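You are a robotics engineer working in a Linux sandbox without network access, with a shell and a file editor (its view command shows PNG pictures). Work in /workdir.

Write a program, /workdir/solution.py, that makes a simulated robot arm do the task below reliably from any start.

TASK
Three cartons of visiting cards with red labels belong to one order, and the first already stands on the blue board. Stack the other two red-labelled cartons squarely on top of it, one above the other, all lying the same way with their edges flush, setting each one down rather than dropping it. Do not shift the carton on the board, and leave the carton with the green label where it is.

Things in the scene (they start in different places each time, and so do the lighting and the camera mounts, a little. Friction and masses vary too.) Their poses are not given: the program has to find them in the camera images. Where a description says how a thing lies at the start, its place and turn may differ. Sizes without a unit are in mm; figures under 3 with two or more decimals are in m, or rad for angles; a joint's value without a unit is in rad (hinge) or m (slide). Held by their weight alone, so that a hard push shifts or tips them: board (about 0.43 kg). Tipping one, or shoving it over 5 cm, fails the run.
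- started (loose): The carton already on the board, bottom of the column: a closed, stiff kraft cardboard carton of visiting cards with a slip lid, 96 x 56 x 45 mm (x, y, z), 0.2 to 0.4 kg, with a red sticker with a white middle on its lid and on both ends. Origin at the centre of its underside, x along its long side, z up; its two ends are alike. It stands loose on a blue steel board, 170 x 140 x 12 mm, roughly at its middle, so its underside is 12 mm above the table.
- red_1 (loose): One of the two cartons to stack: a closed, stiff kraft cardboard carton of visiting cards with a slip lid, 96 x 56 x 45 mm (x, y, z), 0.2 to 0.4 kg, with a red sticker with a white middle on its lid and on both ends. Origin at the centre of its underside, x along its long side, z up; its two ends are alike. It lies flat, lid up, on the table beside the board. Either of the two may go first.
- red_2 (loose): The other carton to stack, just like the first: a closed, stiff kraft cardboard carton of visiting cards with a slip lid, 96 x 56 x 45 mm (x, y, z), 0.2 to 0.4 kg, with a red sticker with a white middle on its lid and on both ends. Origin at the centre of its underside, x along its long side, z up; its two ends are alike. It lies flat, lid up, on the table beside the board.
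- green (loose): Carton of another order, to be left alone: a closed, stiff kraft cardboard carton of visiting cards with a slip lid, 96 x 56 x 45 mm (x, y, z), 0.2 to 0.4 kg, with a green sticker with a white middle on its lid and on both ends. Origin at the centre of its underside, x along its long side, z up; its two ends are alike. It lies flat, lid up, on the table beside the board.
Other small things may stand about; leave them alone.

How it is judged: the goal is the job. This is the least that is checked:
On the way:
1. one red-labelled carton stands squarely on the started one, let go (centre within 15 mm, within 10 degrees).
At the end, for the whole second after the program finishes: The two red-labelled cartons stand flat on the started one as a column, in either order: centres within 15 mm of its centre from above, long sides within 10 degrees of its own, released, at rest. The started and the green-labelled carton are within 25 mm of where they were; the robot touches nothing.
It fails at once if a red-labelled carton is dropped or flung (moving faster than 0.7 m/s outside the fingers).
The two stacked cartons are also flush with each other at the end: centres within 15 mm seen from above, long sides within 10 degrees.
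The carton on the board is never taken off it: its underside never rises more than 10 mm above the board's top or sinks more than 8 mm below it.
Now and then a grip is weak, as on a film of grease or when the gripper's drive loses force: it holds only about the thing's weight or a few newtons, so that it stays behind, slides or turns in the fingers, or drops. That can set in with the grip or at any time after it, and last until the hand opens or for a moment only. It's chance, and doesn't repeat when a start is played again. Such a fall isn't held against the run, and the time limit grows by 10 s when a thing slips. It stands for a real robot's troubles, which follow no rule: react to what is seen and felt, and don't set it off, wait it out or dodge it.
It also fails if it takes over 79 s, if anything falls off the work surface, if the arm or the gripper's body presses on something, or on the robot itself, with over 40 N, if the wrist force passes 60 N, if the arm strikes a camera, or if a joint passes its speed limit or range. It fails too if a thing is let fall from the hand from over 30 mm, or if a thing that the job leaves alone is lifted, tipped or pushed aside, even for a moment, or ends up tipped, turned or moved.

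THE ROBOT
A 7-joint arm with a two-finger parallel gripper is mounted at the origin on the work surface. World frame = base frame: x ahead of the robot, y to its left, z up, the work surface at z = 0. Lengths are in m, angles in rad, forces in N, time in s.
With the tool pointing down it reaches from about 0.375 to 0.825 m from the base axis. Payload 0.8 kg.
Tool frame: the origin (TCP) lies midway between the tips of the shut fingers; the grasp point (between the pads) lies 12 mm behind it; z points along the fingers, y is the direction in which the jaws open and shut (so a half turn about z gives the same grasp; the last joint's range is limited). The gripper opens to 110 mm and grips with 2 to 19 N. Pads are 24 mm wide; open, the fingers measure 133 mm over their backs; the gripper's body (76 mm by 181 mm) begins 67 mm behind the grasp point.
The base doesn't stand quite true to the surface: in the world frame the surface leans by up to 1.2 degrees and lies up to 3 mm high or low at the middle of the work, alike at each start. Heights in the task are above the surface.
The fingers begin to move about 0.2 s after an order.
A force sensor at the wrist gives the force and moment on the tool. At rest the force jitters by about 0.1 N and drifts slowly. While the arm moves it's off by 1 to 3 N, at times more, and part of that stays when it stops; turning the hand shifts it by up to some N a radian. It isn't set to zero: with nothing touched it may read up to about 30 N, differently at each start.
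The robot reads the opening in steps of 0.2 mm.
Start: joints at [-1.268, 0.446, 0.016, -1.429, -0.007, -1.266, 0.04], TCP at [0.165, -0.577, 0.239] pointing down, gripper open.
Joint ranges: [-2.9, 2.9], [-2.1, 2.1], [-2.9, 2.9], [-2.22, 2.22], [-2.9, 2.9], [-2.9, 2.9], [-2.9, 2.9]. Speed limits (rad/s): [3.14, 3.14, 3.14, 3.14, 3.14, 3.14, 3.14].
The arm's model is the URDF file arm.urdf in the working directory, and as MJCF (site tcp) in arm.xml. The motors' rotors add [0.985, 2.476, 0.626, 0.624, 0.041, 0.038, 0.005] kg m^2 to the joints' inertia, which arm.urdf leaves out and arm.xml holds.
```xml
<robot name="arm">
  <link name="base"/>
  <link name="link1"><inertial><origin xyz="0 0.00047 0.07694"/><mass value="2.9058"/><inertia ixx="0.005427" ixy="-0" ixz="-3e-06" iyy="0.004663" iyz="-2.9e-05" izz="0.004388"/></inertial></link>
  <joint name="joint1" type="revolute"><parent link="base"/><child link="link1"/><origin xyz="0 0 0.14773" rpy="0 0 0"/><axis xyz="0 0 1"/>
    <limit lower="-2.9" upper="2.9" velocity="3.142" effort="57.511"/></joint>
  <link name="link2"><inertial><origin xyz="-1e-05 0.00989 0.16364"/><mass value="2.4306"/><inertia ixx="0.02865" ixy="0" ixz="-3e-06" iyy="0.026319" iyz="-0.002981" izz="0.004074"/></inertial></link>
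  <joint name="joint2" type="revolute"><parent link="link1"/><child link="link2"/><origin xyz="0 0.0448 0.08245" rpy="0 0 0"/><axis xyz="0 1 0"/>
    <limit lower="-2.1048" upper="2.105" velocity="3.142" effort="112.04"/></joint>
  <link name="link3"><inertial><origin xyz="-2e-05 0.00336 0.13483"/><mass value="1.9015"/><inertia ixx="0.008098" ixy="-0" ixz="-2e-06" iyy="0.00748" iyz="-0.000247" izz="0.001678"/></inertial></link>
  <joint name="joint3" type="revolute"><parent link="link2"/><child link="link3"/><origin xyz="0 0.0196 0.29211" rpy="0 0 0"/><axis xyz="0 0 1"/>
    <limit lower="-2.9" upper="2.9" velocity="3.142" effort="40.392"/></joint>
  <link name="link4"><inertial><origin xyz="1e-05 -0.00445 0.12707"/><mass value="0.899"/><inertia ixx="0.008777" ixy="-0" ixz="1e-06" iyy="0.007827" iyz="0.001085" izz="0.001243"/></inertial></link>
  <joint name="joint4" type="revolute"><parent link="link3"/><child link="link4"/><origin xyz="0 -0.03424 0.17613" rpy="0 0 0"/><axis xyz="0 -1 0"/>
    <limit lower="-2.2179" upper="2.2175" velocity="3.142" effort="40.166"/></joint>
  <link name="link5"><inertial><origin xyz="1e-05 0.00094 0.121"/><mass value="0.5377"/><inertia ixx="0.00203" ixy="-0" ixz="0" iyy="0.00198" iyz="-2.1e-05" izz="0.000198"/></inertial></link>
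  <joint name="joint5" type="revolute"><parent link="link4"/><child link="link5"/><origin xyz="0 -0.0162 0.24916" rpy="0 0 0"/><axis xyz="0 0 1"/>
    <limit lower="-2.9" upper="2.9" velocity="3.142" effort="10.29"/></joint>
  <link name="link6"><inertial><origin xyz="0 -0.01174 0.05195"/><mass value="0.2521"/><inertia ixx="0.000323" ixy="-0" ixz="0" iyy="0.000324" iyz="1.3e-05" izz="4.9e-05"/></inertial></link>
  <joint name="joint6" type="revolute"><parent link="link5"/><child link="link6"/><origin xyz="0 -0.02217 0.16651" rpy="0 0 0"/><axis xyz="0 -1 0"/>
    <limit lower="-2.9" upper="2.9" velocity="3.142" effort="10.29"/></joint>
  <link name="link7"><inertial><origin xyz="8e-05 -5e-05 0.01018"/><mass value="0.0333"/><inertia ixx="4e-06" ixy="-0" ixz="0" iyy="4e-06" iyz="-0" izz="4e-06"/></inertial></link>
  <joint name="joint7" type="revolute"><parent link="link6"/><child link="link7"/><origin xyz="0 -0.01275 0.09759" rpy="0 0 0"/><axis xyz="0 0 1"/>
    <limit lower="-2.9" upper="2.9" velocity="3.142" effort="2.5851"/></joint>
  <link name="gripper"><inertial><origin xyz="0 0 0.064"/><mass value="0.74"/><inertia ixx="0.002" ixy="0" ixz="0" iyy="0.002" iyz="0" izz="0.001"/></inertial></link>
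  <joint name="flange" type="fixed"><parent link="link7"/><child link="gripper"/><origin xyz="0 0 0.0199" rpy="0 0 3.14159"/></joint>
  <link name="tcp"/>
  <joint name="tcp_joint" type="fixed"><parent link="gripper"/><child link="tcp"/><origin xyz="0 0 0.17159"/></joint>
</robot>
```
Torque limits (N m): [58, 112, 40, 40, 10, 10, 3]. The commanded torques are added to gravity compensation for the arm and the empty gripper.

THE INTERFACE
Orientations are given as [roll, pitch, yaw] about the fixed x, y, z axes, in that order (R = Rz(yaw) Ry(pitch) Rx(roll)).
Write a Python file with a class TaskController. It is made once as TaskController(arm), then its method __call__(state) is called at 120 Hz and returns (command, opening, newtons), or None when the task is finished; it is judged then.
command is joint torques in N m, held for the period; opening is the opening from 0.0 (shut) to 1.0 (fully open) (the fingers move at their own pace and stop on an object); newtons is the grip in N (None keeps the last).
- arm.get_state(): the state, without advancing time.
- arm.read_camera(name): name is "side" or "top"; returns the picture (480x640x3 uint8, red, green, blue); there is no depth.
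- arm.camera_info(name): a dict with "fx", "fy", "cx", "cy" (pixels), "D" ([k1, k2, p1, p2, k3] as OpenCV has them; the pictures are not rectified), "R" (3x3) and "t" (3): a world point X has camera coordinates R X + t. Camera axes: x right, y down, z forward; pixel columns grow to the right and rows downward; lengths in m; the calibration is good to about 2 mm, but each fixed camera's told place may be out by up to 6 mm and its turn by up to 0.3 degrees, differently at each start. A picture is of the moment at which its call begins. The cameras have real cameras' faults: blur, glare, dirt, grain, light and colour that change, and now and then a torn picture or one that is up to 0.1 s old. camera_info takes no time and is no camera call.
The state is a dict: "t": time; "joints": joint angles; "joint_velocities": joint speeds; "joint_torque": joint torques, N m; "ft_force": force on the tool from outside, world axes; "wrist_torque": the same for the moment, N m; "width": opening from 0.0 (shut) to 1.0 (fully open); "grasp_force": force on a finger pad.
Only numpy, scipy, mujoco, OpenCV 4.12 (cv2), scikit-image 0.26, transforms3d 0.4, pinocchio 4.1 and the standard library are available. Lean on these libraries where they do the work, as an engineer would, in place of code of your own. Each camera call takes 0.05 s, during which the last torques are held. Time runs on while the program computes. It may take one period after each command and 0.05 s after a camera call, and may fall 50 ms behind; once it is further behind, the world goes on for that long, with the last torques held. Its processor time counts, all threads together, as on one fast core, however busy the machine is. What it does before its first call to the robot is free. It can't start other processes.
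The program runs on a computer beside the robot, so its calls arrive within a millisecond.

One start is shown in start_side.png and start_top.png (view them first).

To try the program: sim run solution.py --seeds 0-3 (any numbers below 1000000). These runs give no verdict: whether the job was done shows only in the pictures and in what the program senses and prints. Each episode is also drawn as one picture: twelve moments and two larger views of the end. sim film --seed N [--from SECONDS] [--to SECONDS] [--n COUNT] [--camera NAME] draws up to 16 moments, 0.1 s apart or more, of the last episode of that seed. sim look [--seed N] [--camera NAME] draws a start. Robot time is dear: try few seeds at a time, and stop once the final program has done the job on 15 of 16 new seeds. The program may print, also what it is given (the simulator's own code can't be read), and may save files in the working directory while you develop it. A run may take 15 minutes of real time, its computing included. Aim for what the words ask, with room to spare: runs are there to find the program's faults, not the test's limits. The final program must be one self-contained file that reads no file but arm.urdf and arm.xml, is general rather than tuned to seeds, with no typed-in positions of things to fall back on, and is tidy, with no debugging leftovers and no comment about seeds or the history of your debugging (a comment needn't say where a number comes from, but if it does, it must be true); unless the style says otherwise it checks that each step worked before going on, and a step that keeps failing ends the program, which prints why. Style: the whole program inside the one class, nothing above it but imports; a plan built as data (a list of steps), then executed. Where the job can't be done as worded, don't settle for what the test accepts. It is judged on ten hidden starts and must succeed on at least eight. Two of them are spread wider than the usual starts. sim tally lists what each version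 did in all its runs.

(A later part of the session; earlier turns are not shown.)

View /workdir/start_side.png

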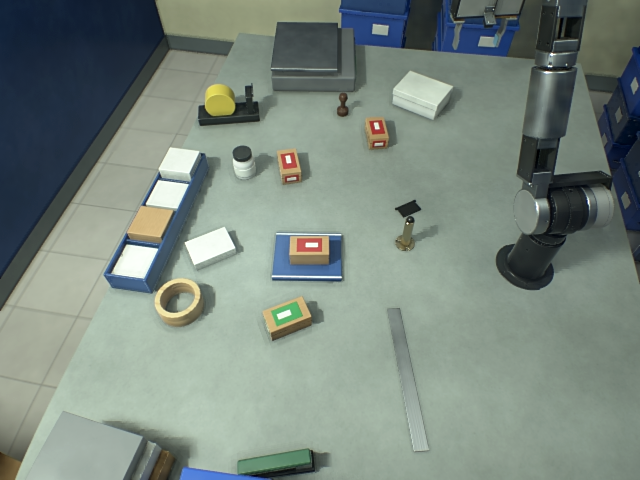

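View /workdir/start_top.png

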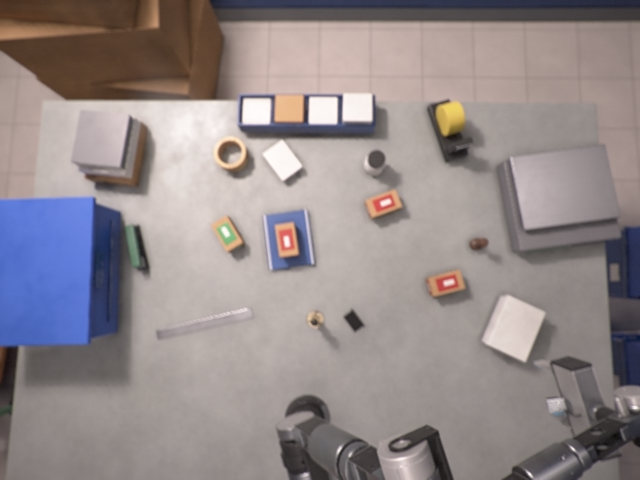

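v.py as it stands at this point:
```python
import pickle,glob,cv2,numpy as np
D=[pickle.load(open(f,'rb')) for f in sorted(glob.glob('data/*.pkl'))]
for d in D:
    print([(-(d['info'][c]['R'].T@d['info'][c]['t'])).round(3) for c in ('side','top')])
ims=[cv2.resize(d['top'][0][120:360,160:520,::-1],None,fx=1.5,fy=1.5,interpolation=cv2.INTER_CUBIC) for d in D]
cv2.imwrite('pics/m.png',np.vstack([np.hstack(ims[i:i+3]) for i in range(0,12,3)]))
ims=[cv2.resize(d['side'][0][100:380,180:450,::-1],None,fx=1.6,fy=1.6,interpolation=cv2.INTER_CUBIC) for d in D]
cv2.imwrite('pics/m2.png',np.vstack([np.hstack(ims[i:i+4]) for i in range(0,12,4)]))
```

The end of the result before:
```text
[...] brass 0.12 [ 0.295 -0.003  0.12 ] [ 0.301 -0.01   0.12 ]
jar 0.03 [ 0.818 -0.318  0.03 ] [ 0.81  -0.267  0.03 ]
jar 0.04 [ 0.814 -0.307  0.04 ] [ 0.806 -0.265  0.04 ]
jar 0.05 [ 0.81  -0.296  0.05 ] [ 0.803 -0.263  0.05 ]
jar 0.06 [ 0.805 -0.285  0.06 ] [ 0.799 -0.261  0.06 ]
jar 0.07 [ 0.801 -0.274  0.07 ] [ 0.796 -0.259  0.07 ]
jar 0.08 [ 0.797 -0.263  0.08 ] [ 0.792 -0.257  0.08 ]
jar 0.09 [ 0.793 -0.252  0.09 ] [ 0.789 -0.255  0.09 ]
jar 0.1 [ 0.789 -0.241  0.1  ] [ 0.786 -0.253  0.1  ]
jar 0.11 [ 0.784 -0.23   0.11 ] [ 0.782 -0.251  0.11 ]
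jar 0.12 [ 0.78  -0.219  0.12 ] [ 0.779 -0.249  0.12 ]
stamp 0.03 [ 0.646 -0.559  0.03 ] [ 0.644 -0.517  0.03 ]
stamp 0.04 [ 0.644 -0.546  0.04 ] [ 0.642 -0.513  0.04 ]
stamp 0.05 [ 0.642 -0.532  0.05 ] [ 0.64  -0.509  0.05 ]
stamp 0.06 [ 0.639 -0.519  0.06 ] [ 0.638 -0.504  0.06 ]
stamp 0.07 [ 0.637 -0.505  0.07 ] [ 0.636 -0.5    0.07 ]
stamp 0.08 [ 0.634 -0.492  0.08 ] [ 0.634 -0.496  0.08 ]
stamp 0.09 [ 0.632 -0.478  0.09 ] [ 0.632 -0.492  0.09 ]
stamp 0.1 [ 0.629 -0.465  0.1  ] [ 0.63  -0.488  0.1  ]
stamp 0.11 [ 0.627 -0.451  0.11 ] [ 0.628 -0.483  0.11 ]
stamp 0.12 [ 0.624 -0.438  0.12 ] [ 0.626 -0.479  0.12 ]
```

```bash
cd /workdir; cat > vis0.py <<'E'
import pickle,glob,cv2,numpy as np,time
from scipy.optimize import least_squares
from scipy.special import expit
cv2.setNumThreads(1)
D=[pickle.load(open(f,'rb')) for f in sorted(glob.glob('data/*.pkl'))]
def KK(I): return np.array([[I['fx'],0,I['cx']],[0,I['fy'],I['cy']],[0,0,1]])
def proj(I,X):
    c=X@I['R'].T+I['t']; x,y=c[...,0]/c[...,2],c[...,1]/c[...,2]; k1,k2,p1,p2,k3=I['D']; r=x*x+y*y; g=1+r*(k1+r*(k2+r*k3))
    return np.stack([I['fx']*(x*g+2*p1*x*y+p2*(r+2*x*x))+I['cx'],I['fy']*(y*g+p1*(r+2*y*y)+2*p2*x*y)+I['cy']],-1)
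def chan(im): return im@np.array([[1,0,0],[-1,1,.5],[0,-1,0]],np.float32)
S=.003
def template(col):
    t=np.zeros((54,90,3),np.float32); t[:]=(200,145,95); t[7:47,14:76]=col; t[20:34,28:62]=(240,235,230)
    return chan(cv2.GaussianBlur(cv2.resize(t,(30,18),interpolation=cv2.INTER_AREA),(0,0),.9,borderType=cv2.BORDER_REPLICATE))
def search(I,im,z,col):
    g=np.mgrid[.27:.87:S,-.6:.6:S]; X=np.stack([g[0],g[1],g[0]*0+z],-1).transpose(1,0,2)
    R=cv2.remap(chan(im),proj(I,X).astype(np.float32),None,cv2.INTER_LINEAR)
    h,w=R.shape[:2]; n=int(np.hypot(h,w)); T=template(col); sc=[]
    for a in range(0,180,15):
        M=cv2.getRotationMatrix2D((w/2,h/2),a,1); M[:,2]+=[(n-w)/2,(n-h)/2]
        r=cv2.matchTemplate(cv2.warpAffine(R,M,(n,n)),T,cv2.TM_CCOEFF_NORMED)
        M[:,2]-=[14.5,8.5]
        sc.append(cv2.warpAffine(r,M,(w,h),flags=cv2.INTER_LINEAR|cv2.WARP_INVERSE_MAP))
    sc=np.array(sc); b=sc.max(0); out=[]
    for _ in range(5):
        i,j=np.unravel_index(b.argmax(),b.shape); out.append((*X[i,j,:2].round(3),15*sc[:,i,j].argmax(),round(b[i,j],2))); cv2.circle(b,(int(j),int(i)),16,0,-1)
    return np.array(out)
np.set_printoptions(suppress=True,linewidth=200)
for k,d in enumerate(D):
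    for c in('side','top'):
        im=np.mean(d[c],0).astype(np.float32); t=time.time()
        o=search(d['info'][c],im,.048,(215,60,55)); t=time.time()-t
        g=search(d['info'][c],im,.048,(70,175,90))
        print(k,c,round(t,2),' '.join(str(x) for x in o),'G',g[0],g[1,3])
E
python vis0.py
```

```text
0 side 1.64 [ 0.606 -0.099 90.     0.88 ] [ 0.588      -0.234      90.          0.86000001] [  0.489        0.279      120.           0.85000002] [ 0.573 -0.159  0.     0.37 ] [ 0.441 -0.285 75.     0.34 ] G [  0.456       -0.234      165.           0.89999998] 0.46000000834465027
0 top 1.54 [ 0.606      -0.09       90.          0.86000001] [ 0.588      -0.234      90.          0.82999998] [  0.489        0.273      120.           0.81999999] [ 0.468      -0.18       75.          0.31999999] [ 0.438      -0.282      75.          0.30000001] G [  0.456       -0.231      165.           0.89999998] 0.38999998569488525
1 side 1.49 [ 0.618      -0.126      45.          0.88999999] [  0.447  -0.147 105.      0.88 ] [  0.555   0.102 120.      0.87 ] [ 0.477       0.456      90.          0.30000001] [ 0.522       0.336      90.          0.30000001] G [0.519      0.285      0.         0.92000002] 0.38999998569488525
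1 top 1.65 [ 0.615      -0.135      45.          0.86000001] [  0.444       -0.156      105.           0.85000002] [  0.552        0.105      120.           0.80000001] [  0.384   0.012 105.      0.44 ] [ 0.714 -0.27  90.     0.41 ] G [0.519      0.276      0.         0.88999999] 0.3700000047683716
2 side 1.41 [  0.501  -0.192 135.      0.88 ] [  0.63    0.021 135.      0.88 ] [ 0.468       0.294      75.          0.85000002] [ 0.375      -0.3        60.          0.31999999] [  0.492   0.45  120.      0.31 ] G [  0.405       -0.255      150.           0.92000002] 0.36000001430511475
2 top 1.48 [  0.498       -0.183      135.           0.85000002] [ 0.465       0.303      75.          0.85000002] [  0.627        0.036      135.           0.82999998] [ 0.372      -0.288      60.          0.31999999] [ 0.423 -0.195 60.     0.28 ] G [  0.402       -0.243      150.           0.91000003] 0.36000001430511475
3 side 1.46 [ 0.543 -0.27  75.     0.88 ] [  0.498   0.006 150.      0.87 ] [  0.399  -0.423 120.      0.87 ] [ 0.381      -0.348      30.          0.44999999] [  0.549       -0.198      165.           0.36000001] G [ 0.522       0.345      15.          0.92000002] 0.46000000834465027
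3 top 1.32 [ 0.552 -0.273 75.     0.88 ] [  0.405       -0.426      120.           0.83999997] [  0.507        0.012      150.           0.79000002] [  0.543   0.288 105.      0.28 ] [ 0.591  0.363 15.     0.25 ] G [ 0.531  0.342 15.     0.87 ] 0.4000000059604645
4 side 1.37 [ 0.426      -0.114      45.          0.85000002] [  0.549        0.303      135.           0.82999998] [ 0.51        0.087      45.          0.81999999] [ 0.795  0.252 60.     0.34 ] [  0.567        0.459      120.           0.31999999] G [  0.645       -0.276      150.           0.85000002] 0.3700000047683716
4 top 1.52 [ 0.426      -0.114      45.          0.85000002] [  0.549        0.297      135.           0.85000002] [ 0.507       0.093      45.          0.82999998] [ 0.657      -0.225      75.          0.28999999] [ 0.615      -0.324      60.          0.28999999] G [  0.639  -0.276 150.      0.87 ] 0.36000001430511475
5 side 1.37 [  0.558   0.249 165.      0.87 ] [ 0.606  0.075 15.     0.87 ] [  0.504       -0.345      135.           0.85000002] [ 0.717      -0.447      30.          0.33000001] [ 0.666      -0.213       0.          0.33000001] G [ 0.603      -0.207       0.          0.89999998] 0.4300000071525574
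5 top 1.36 [  0.498       -0.348      135.           0.86000001] [  0.555        0.243      165.           0.85000002] [ 0.603       0.075      15.          0.80000001] [ 0.594 -0.162 90.     0.34 ] [ 0.597      -0.267      90.          0.31999999] G [ 0.597      -0.213       0.          0.88999999] 0.4000000059604645
6 side 1.33 [ 0.417      -0.339      75.          0.91000003] [ 0.501       0.051      15.          0.86000001] [ 0.675      -0.183      90.          0.86000001] [  0.429  -0.27  165.      0.41 ] [ 0.672      -0.111       0.          0.28999999] G [0.546      0.234      0.         0.93000001] 0.38999998569488525
6 top 1.35 [ 0.414      -0.342      75.          0.83999997] [ 0.495       0.057      15.          0.82999998] [ 0.672 -0.189 75.     0.81 ] [  0.693   0.063 150.      0.38 ] [  0.774        0.447      150.           0.33000001] G [0.543      0.228      0.         0.89999998] 0.3799999952316284
7 side 1.65 [  0.513  -0.048 165.      0.88 ] [  0.606        0.168      120.           0.86000001] [ 0.663      -0.201      75.          0.86000001] [  0.417  -0.483 150.      0.37 ] [  0.462       -0.357      120.           0.31999999] G [ 0.438      -0.306      45.          0.89999998] 0.38999998569488525
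7 top 1.38 [ 0.66       -0.207      75.          0.85000002] [  0.603        0.162      120.           0.83999997] [  0.51        -0.045      165.           0.81999999] [  0.471       -0.348      135.           0.31999999] [  0.396  -0.27  135.      0.31 ] G [ 0.435      -0.309      45.          0.89999998] 0.3799999952316284
8 side 1.65 [ 0.465       0.27       15.          0.88999999] [  0.441  -0.015 165.      0.88 ] [  0.51        -0.246      165.           0.85000002] [0.531 0.174 0.    0.38 ] [ 0.414      -0.372      90.          0.31999999] G [ 0.417      -0.318       0.          0.91000003] 0.4399999976158142
8 top 1.6 [ 0.468       0.273      15.          0.85000002] [  0.513       -0.237      165.           0.83999997] [  0.444        0.         165.           0.82999998] [ 0.417      -0.36       90.          0.28999999] [ 0.42       -0.255      90.          0.28999999] G [ 0.42       -0.309       0.          0.88999999] 0.4099999964237213
9 side 1.44 [ 0.648 -0.024 15.     0.88 ] [ 0.333 -0.345 60.     0.87 ] [ 0.537      -0.168      45.          0.86000001] [  0.354       -0.273      150.           0.41999999] [  0.489   0.252 105.      0.34 ] G [ 0.474       0.303      15.          0.92000002] 0.38999998569488525
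9 top 1.44 [ 0.333      -0.354      60.          0.83999997] [ 0.657      -0.027      15.          0.82999998] [ 0.543      -0.18       45.          0.82999998] [  0.459       -0.33       150.           0.36000001] [ 0.669      -0.189       0.          0.33000001] G [ 0.483       0.294      15.          0.77999997] 0.4699999988079071
10 side 1.55 [0.573      0.057      0.         0.91000003] [0.456      0.399      0.         0.89999998] [  0.675       -0.147      135.           0.86000001] [  0.456       -0.303      105.           0.31999999] [ 0.381      -0.279      15.          0.30000001] G [ 0.441      -0.252      15.          0.88999999] 0.4000000059604645
10 top 1.52 [0.576      0.054      0.         0.85000002] [0.459      0.39       0.         0.85000002] [  0.678       -0.162      135.           0.82999998] [  0.426       -0.21       105.           0.31999999] [  0.456       -0.312      105.           0.28999999] G [ 0.441      -0.261      15.          0.91000003] 0.3700000047683716
11 side 1.57 [ 0.447       0.045      75.          0.86000001] [ 0.585      -0.372      60.          0.86000001] [  0.354       -0.273      150.           0.85000002] [ 0.585  0.222 90.     0.34 ] [ 0.585       0.327      90.          0.30000001] G [0.585      0.276      0.         0.92000002] 0.4300000071525574
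11 top 1.84 [ 0.573      -0.369      60.          0.86000001] [ 0.435       0.054      75.          0.83999997] [  0.345       -0.27       150.           0.56999999] [ 0.573  0.327 90.     0.31 ] [ 0.564  0.219 75.     0.31 ] G [0.573      0.273      0.         0.86000001] 0.3499999940395355
```

```bash
cd /workdir; mkdir -p logs; cat > probe.py <<'E'
import numpy as np, mujoco, pickle, time, os
class TaskController:
    DT=1/120
    def __init__(s, arm):
        s.arm=arm; s.m=mujoco.MjModel.from_xml_path('arm.xml'); s.d=mujoco.MjData(s.m)
        s.gen=s.run(); s.qd=None; s.I=np.zeros(7); s.open=1.; s.log=[]; s.pics=[]; s.v=np.zeros(7); s.a=np.zeros(7); s.tag=''; s.load=0
    def fk(s,q):
        s.d.qpos[:]=q; mujoco.mj_kinematics(s.m,s.d); mujoco.mj_comPos(s.m,s.d)
        J=np.zeros((6,7)); mujoco.mj_jacSite(s.m,s.d,J[:3],J[3:],0)
        return s.d.site_xpos[0].copy(),s.d.site_xmat[0].reshape(3,3).copy(),J
    def ik(s,P,q,n=2):
        c,si=np.cos(P[3]),np.sin(P[3]); Rd=np.array([[c,si,0],[si,-c,0],[0,0,-1]]); q=q.copy()
        for _ in range(n):
            p,R,J=s.fk(q); e=np.r_[P[:3]-p,.5*np.cross(R.T,Rd.T).sum(0)]
            q+=np.linalg.lstsq(np.delete(J,2,1),e,rcond=None)[0].__array__()[[0,1,0,2,3,4,5]]*[1,1,0,1,1,1,1]
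        return q
    def move(s,P,T):
        P=np.array(P,float); P0=s.P.copy(); t0=s.st['t']
        while True:
            u=min(1,(s.st['t']-t0)/T); f=lambda u:(lambda u:P0+(P-P0)*u**3*(10-15*u+6*u*u))(np.clip(u,0,1))
            h=.01; s.P=f(u); s.qd=s.ik(s.P,s.qd); a=s.ik(f(u+h/T),s.qd); b=s.ik(f(u-h/T),s.qd)
            s.v=(a-b)/2/h; s.a=(a+b-2*s.qd)/h/h
            if u>=1: s.v=s.v*0; s.a=s.a*0; return
            yield
    def wait(s,T):
        t0=s.st['t']
        while s.st['t']<t0+T: yield
    def snap(s):
        yield from s.wait(.4)
        r={'P':s.P.copy(),'fk':s.fk(s.st['joints'])[:2]}
        for c in('side','top'):
            r[c]=s.arm.read_camera(c); yield
        s.pics.append(r)
    def run(s):
        p,R,_=s.fk(s.qd); s.P=np.r_[p,np.arctan2(R[1,0],R[0,0])]
        a=np.radians(105-180); b=np.radians(120-180)
        yield from s.move([.445,-.152,.13,a],1.6); s.open=.82
        yield from s.wait(.5)
        yield from s.move([.445,-.152,.015,a],1.0); yield from s.snap()
        s.open=0; yield from s.wait(1.2)
        yield from s.move([.445,-.152,.1,a],1.0); yield from s.wait(.5)
        yield from s.move([.553,.103,.1,b],1.5); yield from s.snap()
        for y in (0,.8,1.57):
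            yield from s.move([.553,.103,.1,y],1.0); yield from s.snap()
        yield from s.move([.553,.103,.1,b],1.5)
        yield from s.move([.553,.103,.082,b],.6); yield from s.snap()
        f0=s.st['ft_force'][2]
        while s.P[2]>.06 and s.st['ft_force'][2]-f0<7:
            s.P[2]-=.015*s.DT; q=s.ik(s.P,s.qd); s.v=(q-s.qd)/s.DT; s.qd=q; yield
        s.v*=0
        yield from s.snap()
        s.open=.82; yield from s.wait(.8)
        yield from s.move([.553,.103,.17,b],.8)
        yield from s.move([.45,-.2,.2,b],1.2); yield from s.snap()
    def __call__(s, st):
        s.st=st; q=st['joints']; t0=time.process_time()
        if s.qd is None: s.qd=q.copy()
        try: next(s.gen)
        except StopIteration:
            pickle.dump((s.log,s.pics,{c:s.arm.camera_info(c) for c in('side','top')}),open('/workdir/logs/probe.pkl','wb')); print(os.getcwd()); return None
        d=s.d; d.qpos[:]=q; d.qvel[:]=s.v; s.m.opt.gravity[:]=0; mujoco.mj_forward(s.m,d); M=np.zeros((7,7)); mujoco.mj_fullM(s.m,d,M) if False else None
        for i in range(7): mujoco.mj_mulM(s.m,d,M[i],np.eye(7)[i])
        e=s.qd-q; w=np.array([24,24,24,24,30,30,36.])
        s.I+=s.DT*M@(w*w*5*e)
        tau=M@(s.a+w*w*e+1.7*w*(s.v-st['joint_velocities']))+d.qfrc_bias+s.I
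        s.log.append(dict(st,qd=s.qd.copy(),v=s.v.copy(),P=s.P.copy(),p=s.fk(q)[0],tau=tau,fb=tau-M@s.a-d.qfrc_bias,cpu=time.process_time()-t0))
        return tau,s.open,19
E
sim run probe.py --seeds 2
cat > plot.py <<'E'
import cv2,numpy as np
def plot(t,series,fn='pics/p.png',W=1500,H=190):
    ims=[]; cols=[(0,0,255),(0,160,0),(255,0,0),(0,160,200),(200,0,200),(160,160,0),(0,0,0)]
    for name,Y in series:
        Y=np.array(Y,float).reshape(len(t),-1); im=np.full((H,W,3),255,np.uint8); lo,hi=Y.min(),Y.max()+1e-9
        X=(np.array(t)-t[0])/(t[-1]-t[0])*(W-1)
        for s in range(int(np.ceil(t[0])),int(t[-1])+1):
            x=int((s-t[0])/(t[-1]-t[0])*(W-1)); cv2.line(im,(x,0),(x,H),(225,225,225)); cv2.putText(im,str(s),(x,H-3),0,.35,(90,90,90))
        y0=int(H-6-(0-lo)/(hi-lo)*(H-12)); cv2.line(im,(0,y0),(W,y0),(200,200,200))
        for k in range(Y.shape[1]): cv2.polylines(im,[np.c_[X,H-6-(Y[:,k]-lo)/(hi-lo)*(H-12)].astype(np.int32)],False,cols[k%7],1,cv2.LINE_AA)
        cv2.putText(im,f'{name} [{lo:.4g},{hi:.4g}]',(5,14),0,.5,(0,0,0)); im[-1]=0; ims.append(im)
    cv2.imwrite(fn,np.vstack(ims))
E
cat > pp.py <<'E'
import pickle,numpy as np,cv2
from plot import plot
L,P,I=pickle.load(open('logs/probe.pkl','rb')); g=lambda k:np.array([l[k] for l in L])
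plot(g('t'),[('err mm',1000*(g('p')-g('P')[:,:3])),('qerr',g('qd')-g('joints')),('fb',g('fb')),('fb wrist',g('fb')[:,4:]),('F',g('ft_force')-g('ft_force')[0]),('M',g('wrist_torque')-g('wrist_torque')[0]),('w',np.c_[g('width')*110,g('grasp_force')]),('cpu',g('cpu'))])
ims=[cv2.resize(p['side'][150:300,240:400,::-1],None,fx=2.6,fy=2.6,interpolation=cv2.INTER_CUBIC) for p in P]+[cv2.resize(p['top'][160:310,200:360,::-1],None,fx=2.6,fy=2.6,interpolation=cv2.INTER_CUBIC) for p in P]
cv2.imwrite('pics/m.png',np.vstack([np.hstack(ims[i:i+4]) for i in range(0,16,4)]))
E
python pp.py
```

View /workdir/pics/p.png

View /workdir/pics/m.png

```text
seed 2: ran (21.7 s, 0.09 s of it while the program computed)
  peaks (forces smoothed over 0.04 s; joint_speed as a share of its limit): {'wrist_N': 4.62, 'joint_speed': 1.06}
  printed:
    /workdir
seed 2 drawn, picture: /workdir/pics/film_13_2.png
1 run
```

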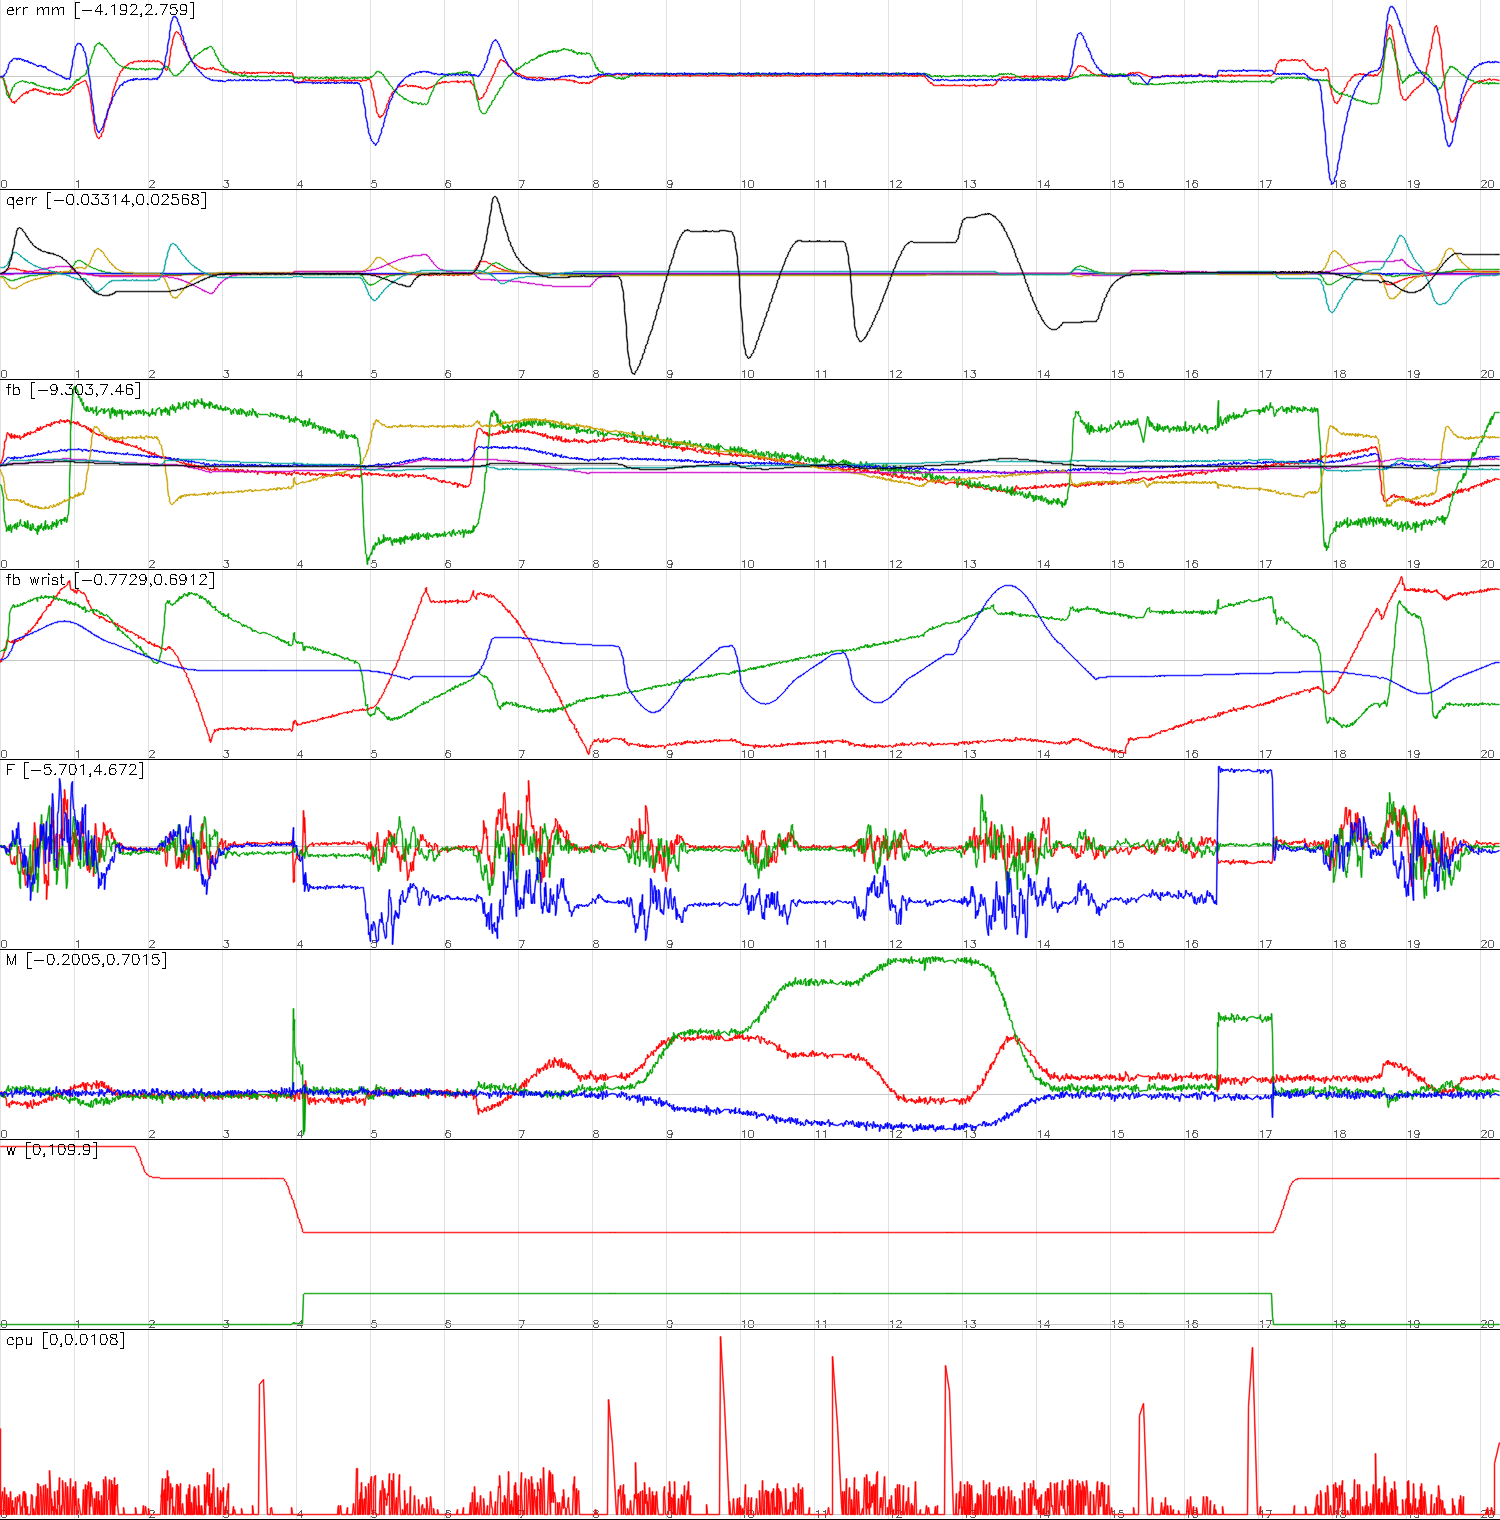

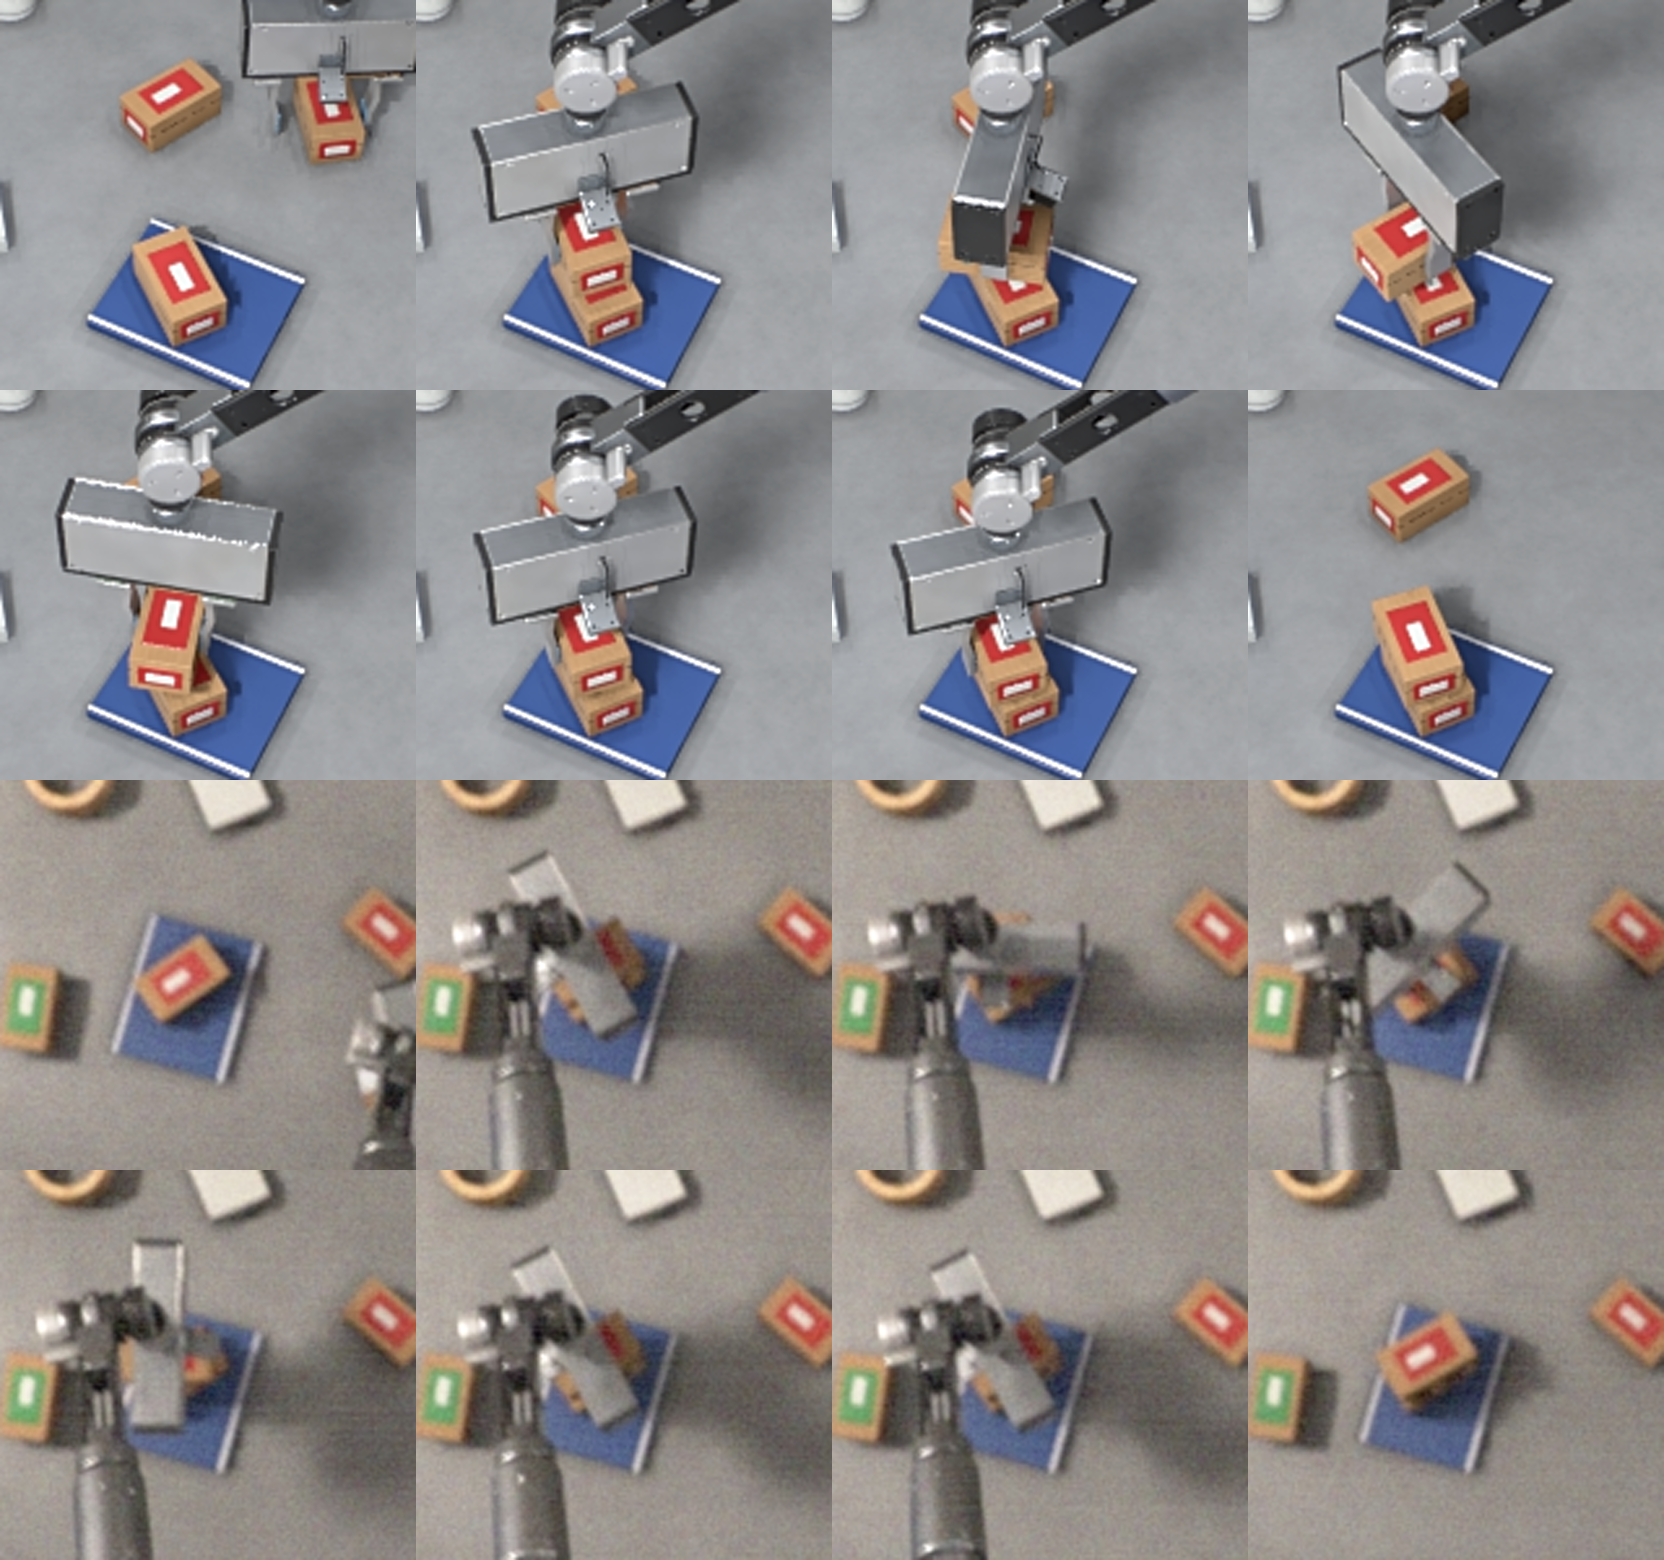

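```bash
cd /workdir; cat > pp2.py <<'E'
import pickle,numpy as np,cv2
np.set_printoptions(suppress=True,precision=3,linewidth=200)
L,P,I=pickle.load(open('logs/probe.pkl','rb')); g=lambda k:np.array([l[k] for l in L])
t=g('t')
for i in np.where((t>3.85)&(t<4.15))[0][::2]: print(round(t[i],3),round(L[i]['width']*110,1),round(L[i]['grasp_force'],1),L[i]['ft_force']-L[0]['ft_force'])
print(P[6]['fk'][0])
v=g('joint_velocities'); fb=g('fb')
for j in range(7):
    m=(abs(v[:,j])>.04); A=np.c_[np.sign(v[m,j]),v[m,j],np.ones(m.sum())]
    if m.sum()>5: print(j,m.sum(),np.linalg.lstsq(A,fb[m,j],rcond=None)[0])
def proj(I,X):
    K=np.array([[I['fx'],0,I['cx']],[0,I['fy'],I['cy']],[0,0,1]])
    return cv2.projectPoints(X.reshape(-1,3),cv2.Rodrigues(I['R'])[0],I['t'],K,I['D'])[0].reshape(-1,2)
ims=[]
for k in(1,2,3):
    p,R=P[k]['fk']; im=cv2.resize(P[k]['side'][150:280,240:380,::-1],None,fx=4,fy=4,interpolation=cv2.INTER_CUBIC)
    for X,col in [(np.array([[a*.038,b*.0905,-.079] for a,b in[(1,1),(1,-1),(-1,-1),(-1,1)]]),(0,255,0)),(np.array([[x,y,-.11] for x,y in[(.04,.018),(.085,.018),(.085,-.018),(.04,-.018)]]),(0,0,255))]:
        cv2.polylines(im,[((proj(I['side'],X@R.T+p)-[240,150]+.5)*4).astype(np.int32)],True,col,1)
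    ims.append(im)
cv2.imwrite('pics/m.png',np.hstack(ims))
E
python pp2.py
```

View /workdir/pics/m.png

View /workdir/pics/film_13_2.png

```text
3.858 87.8 0.0 [ 0.216 -0.483  0.114]
3.875 86.4 0.0 [ 0.177 -0.365  0.062]
3.892 84.5 0.0 [ 0.212 -0.341  0.078]
3.908 82.4 0.0 [ 0.219 -0.443  0.044]
3.925 80.3 0.0 [ 0.211 -0.351  0.147]
3.942 78.1 0.0 [ 0.321 -0.295  0.131]
3.958 76.0 1.0 [-2.145 -0.121  1.093]
3.975 73.7 0.7 [-2.06  -0.229  0.288]
3.992 71.3 0.4 [-0.839 -0.249 -0.012]
4.008 69.0 0.4 [-0.454 -0.057 -0.142]
4.025 66.6 0.4 [-0.706 -0.544 -0.494]
4.042 64.2 0.4 [-0.832 -0.583 -0.558]
4.058 61.9 0.3 [-0.285 -0.257 -0.886]
4.075 59.5 0.3 [-0.302 -0.333 -0.645]
4.092 57.2 0.4 [-0.573 -0.597 -0.608]
4.108 56.2 18.8 [ 0.811 -0.35  -1.644]
4.125 56.2 18.8 [ 0.135 -0.301 -2.286]
4.142 56.2 18.8 [-0.228 -0.237 -2.29 ]
[0.553 0.103 0.068]
0 443 [ 2.454  1.284 -0.014]
1 656 [ 5.13   1.299 -0.647]
3 590 [2.921 1.885 0.378]
5 608 [0.374 0.3   0.007]
6 876 [ 0.135  0.155 -0.001]
```

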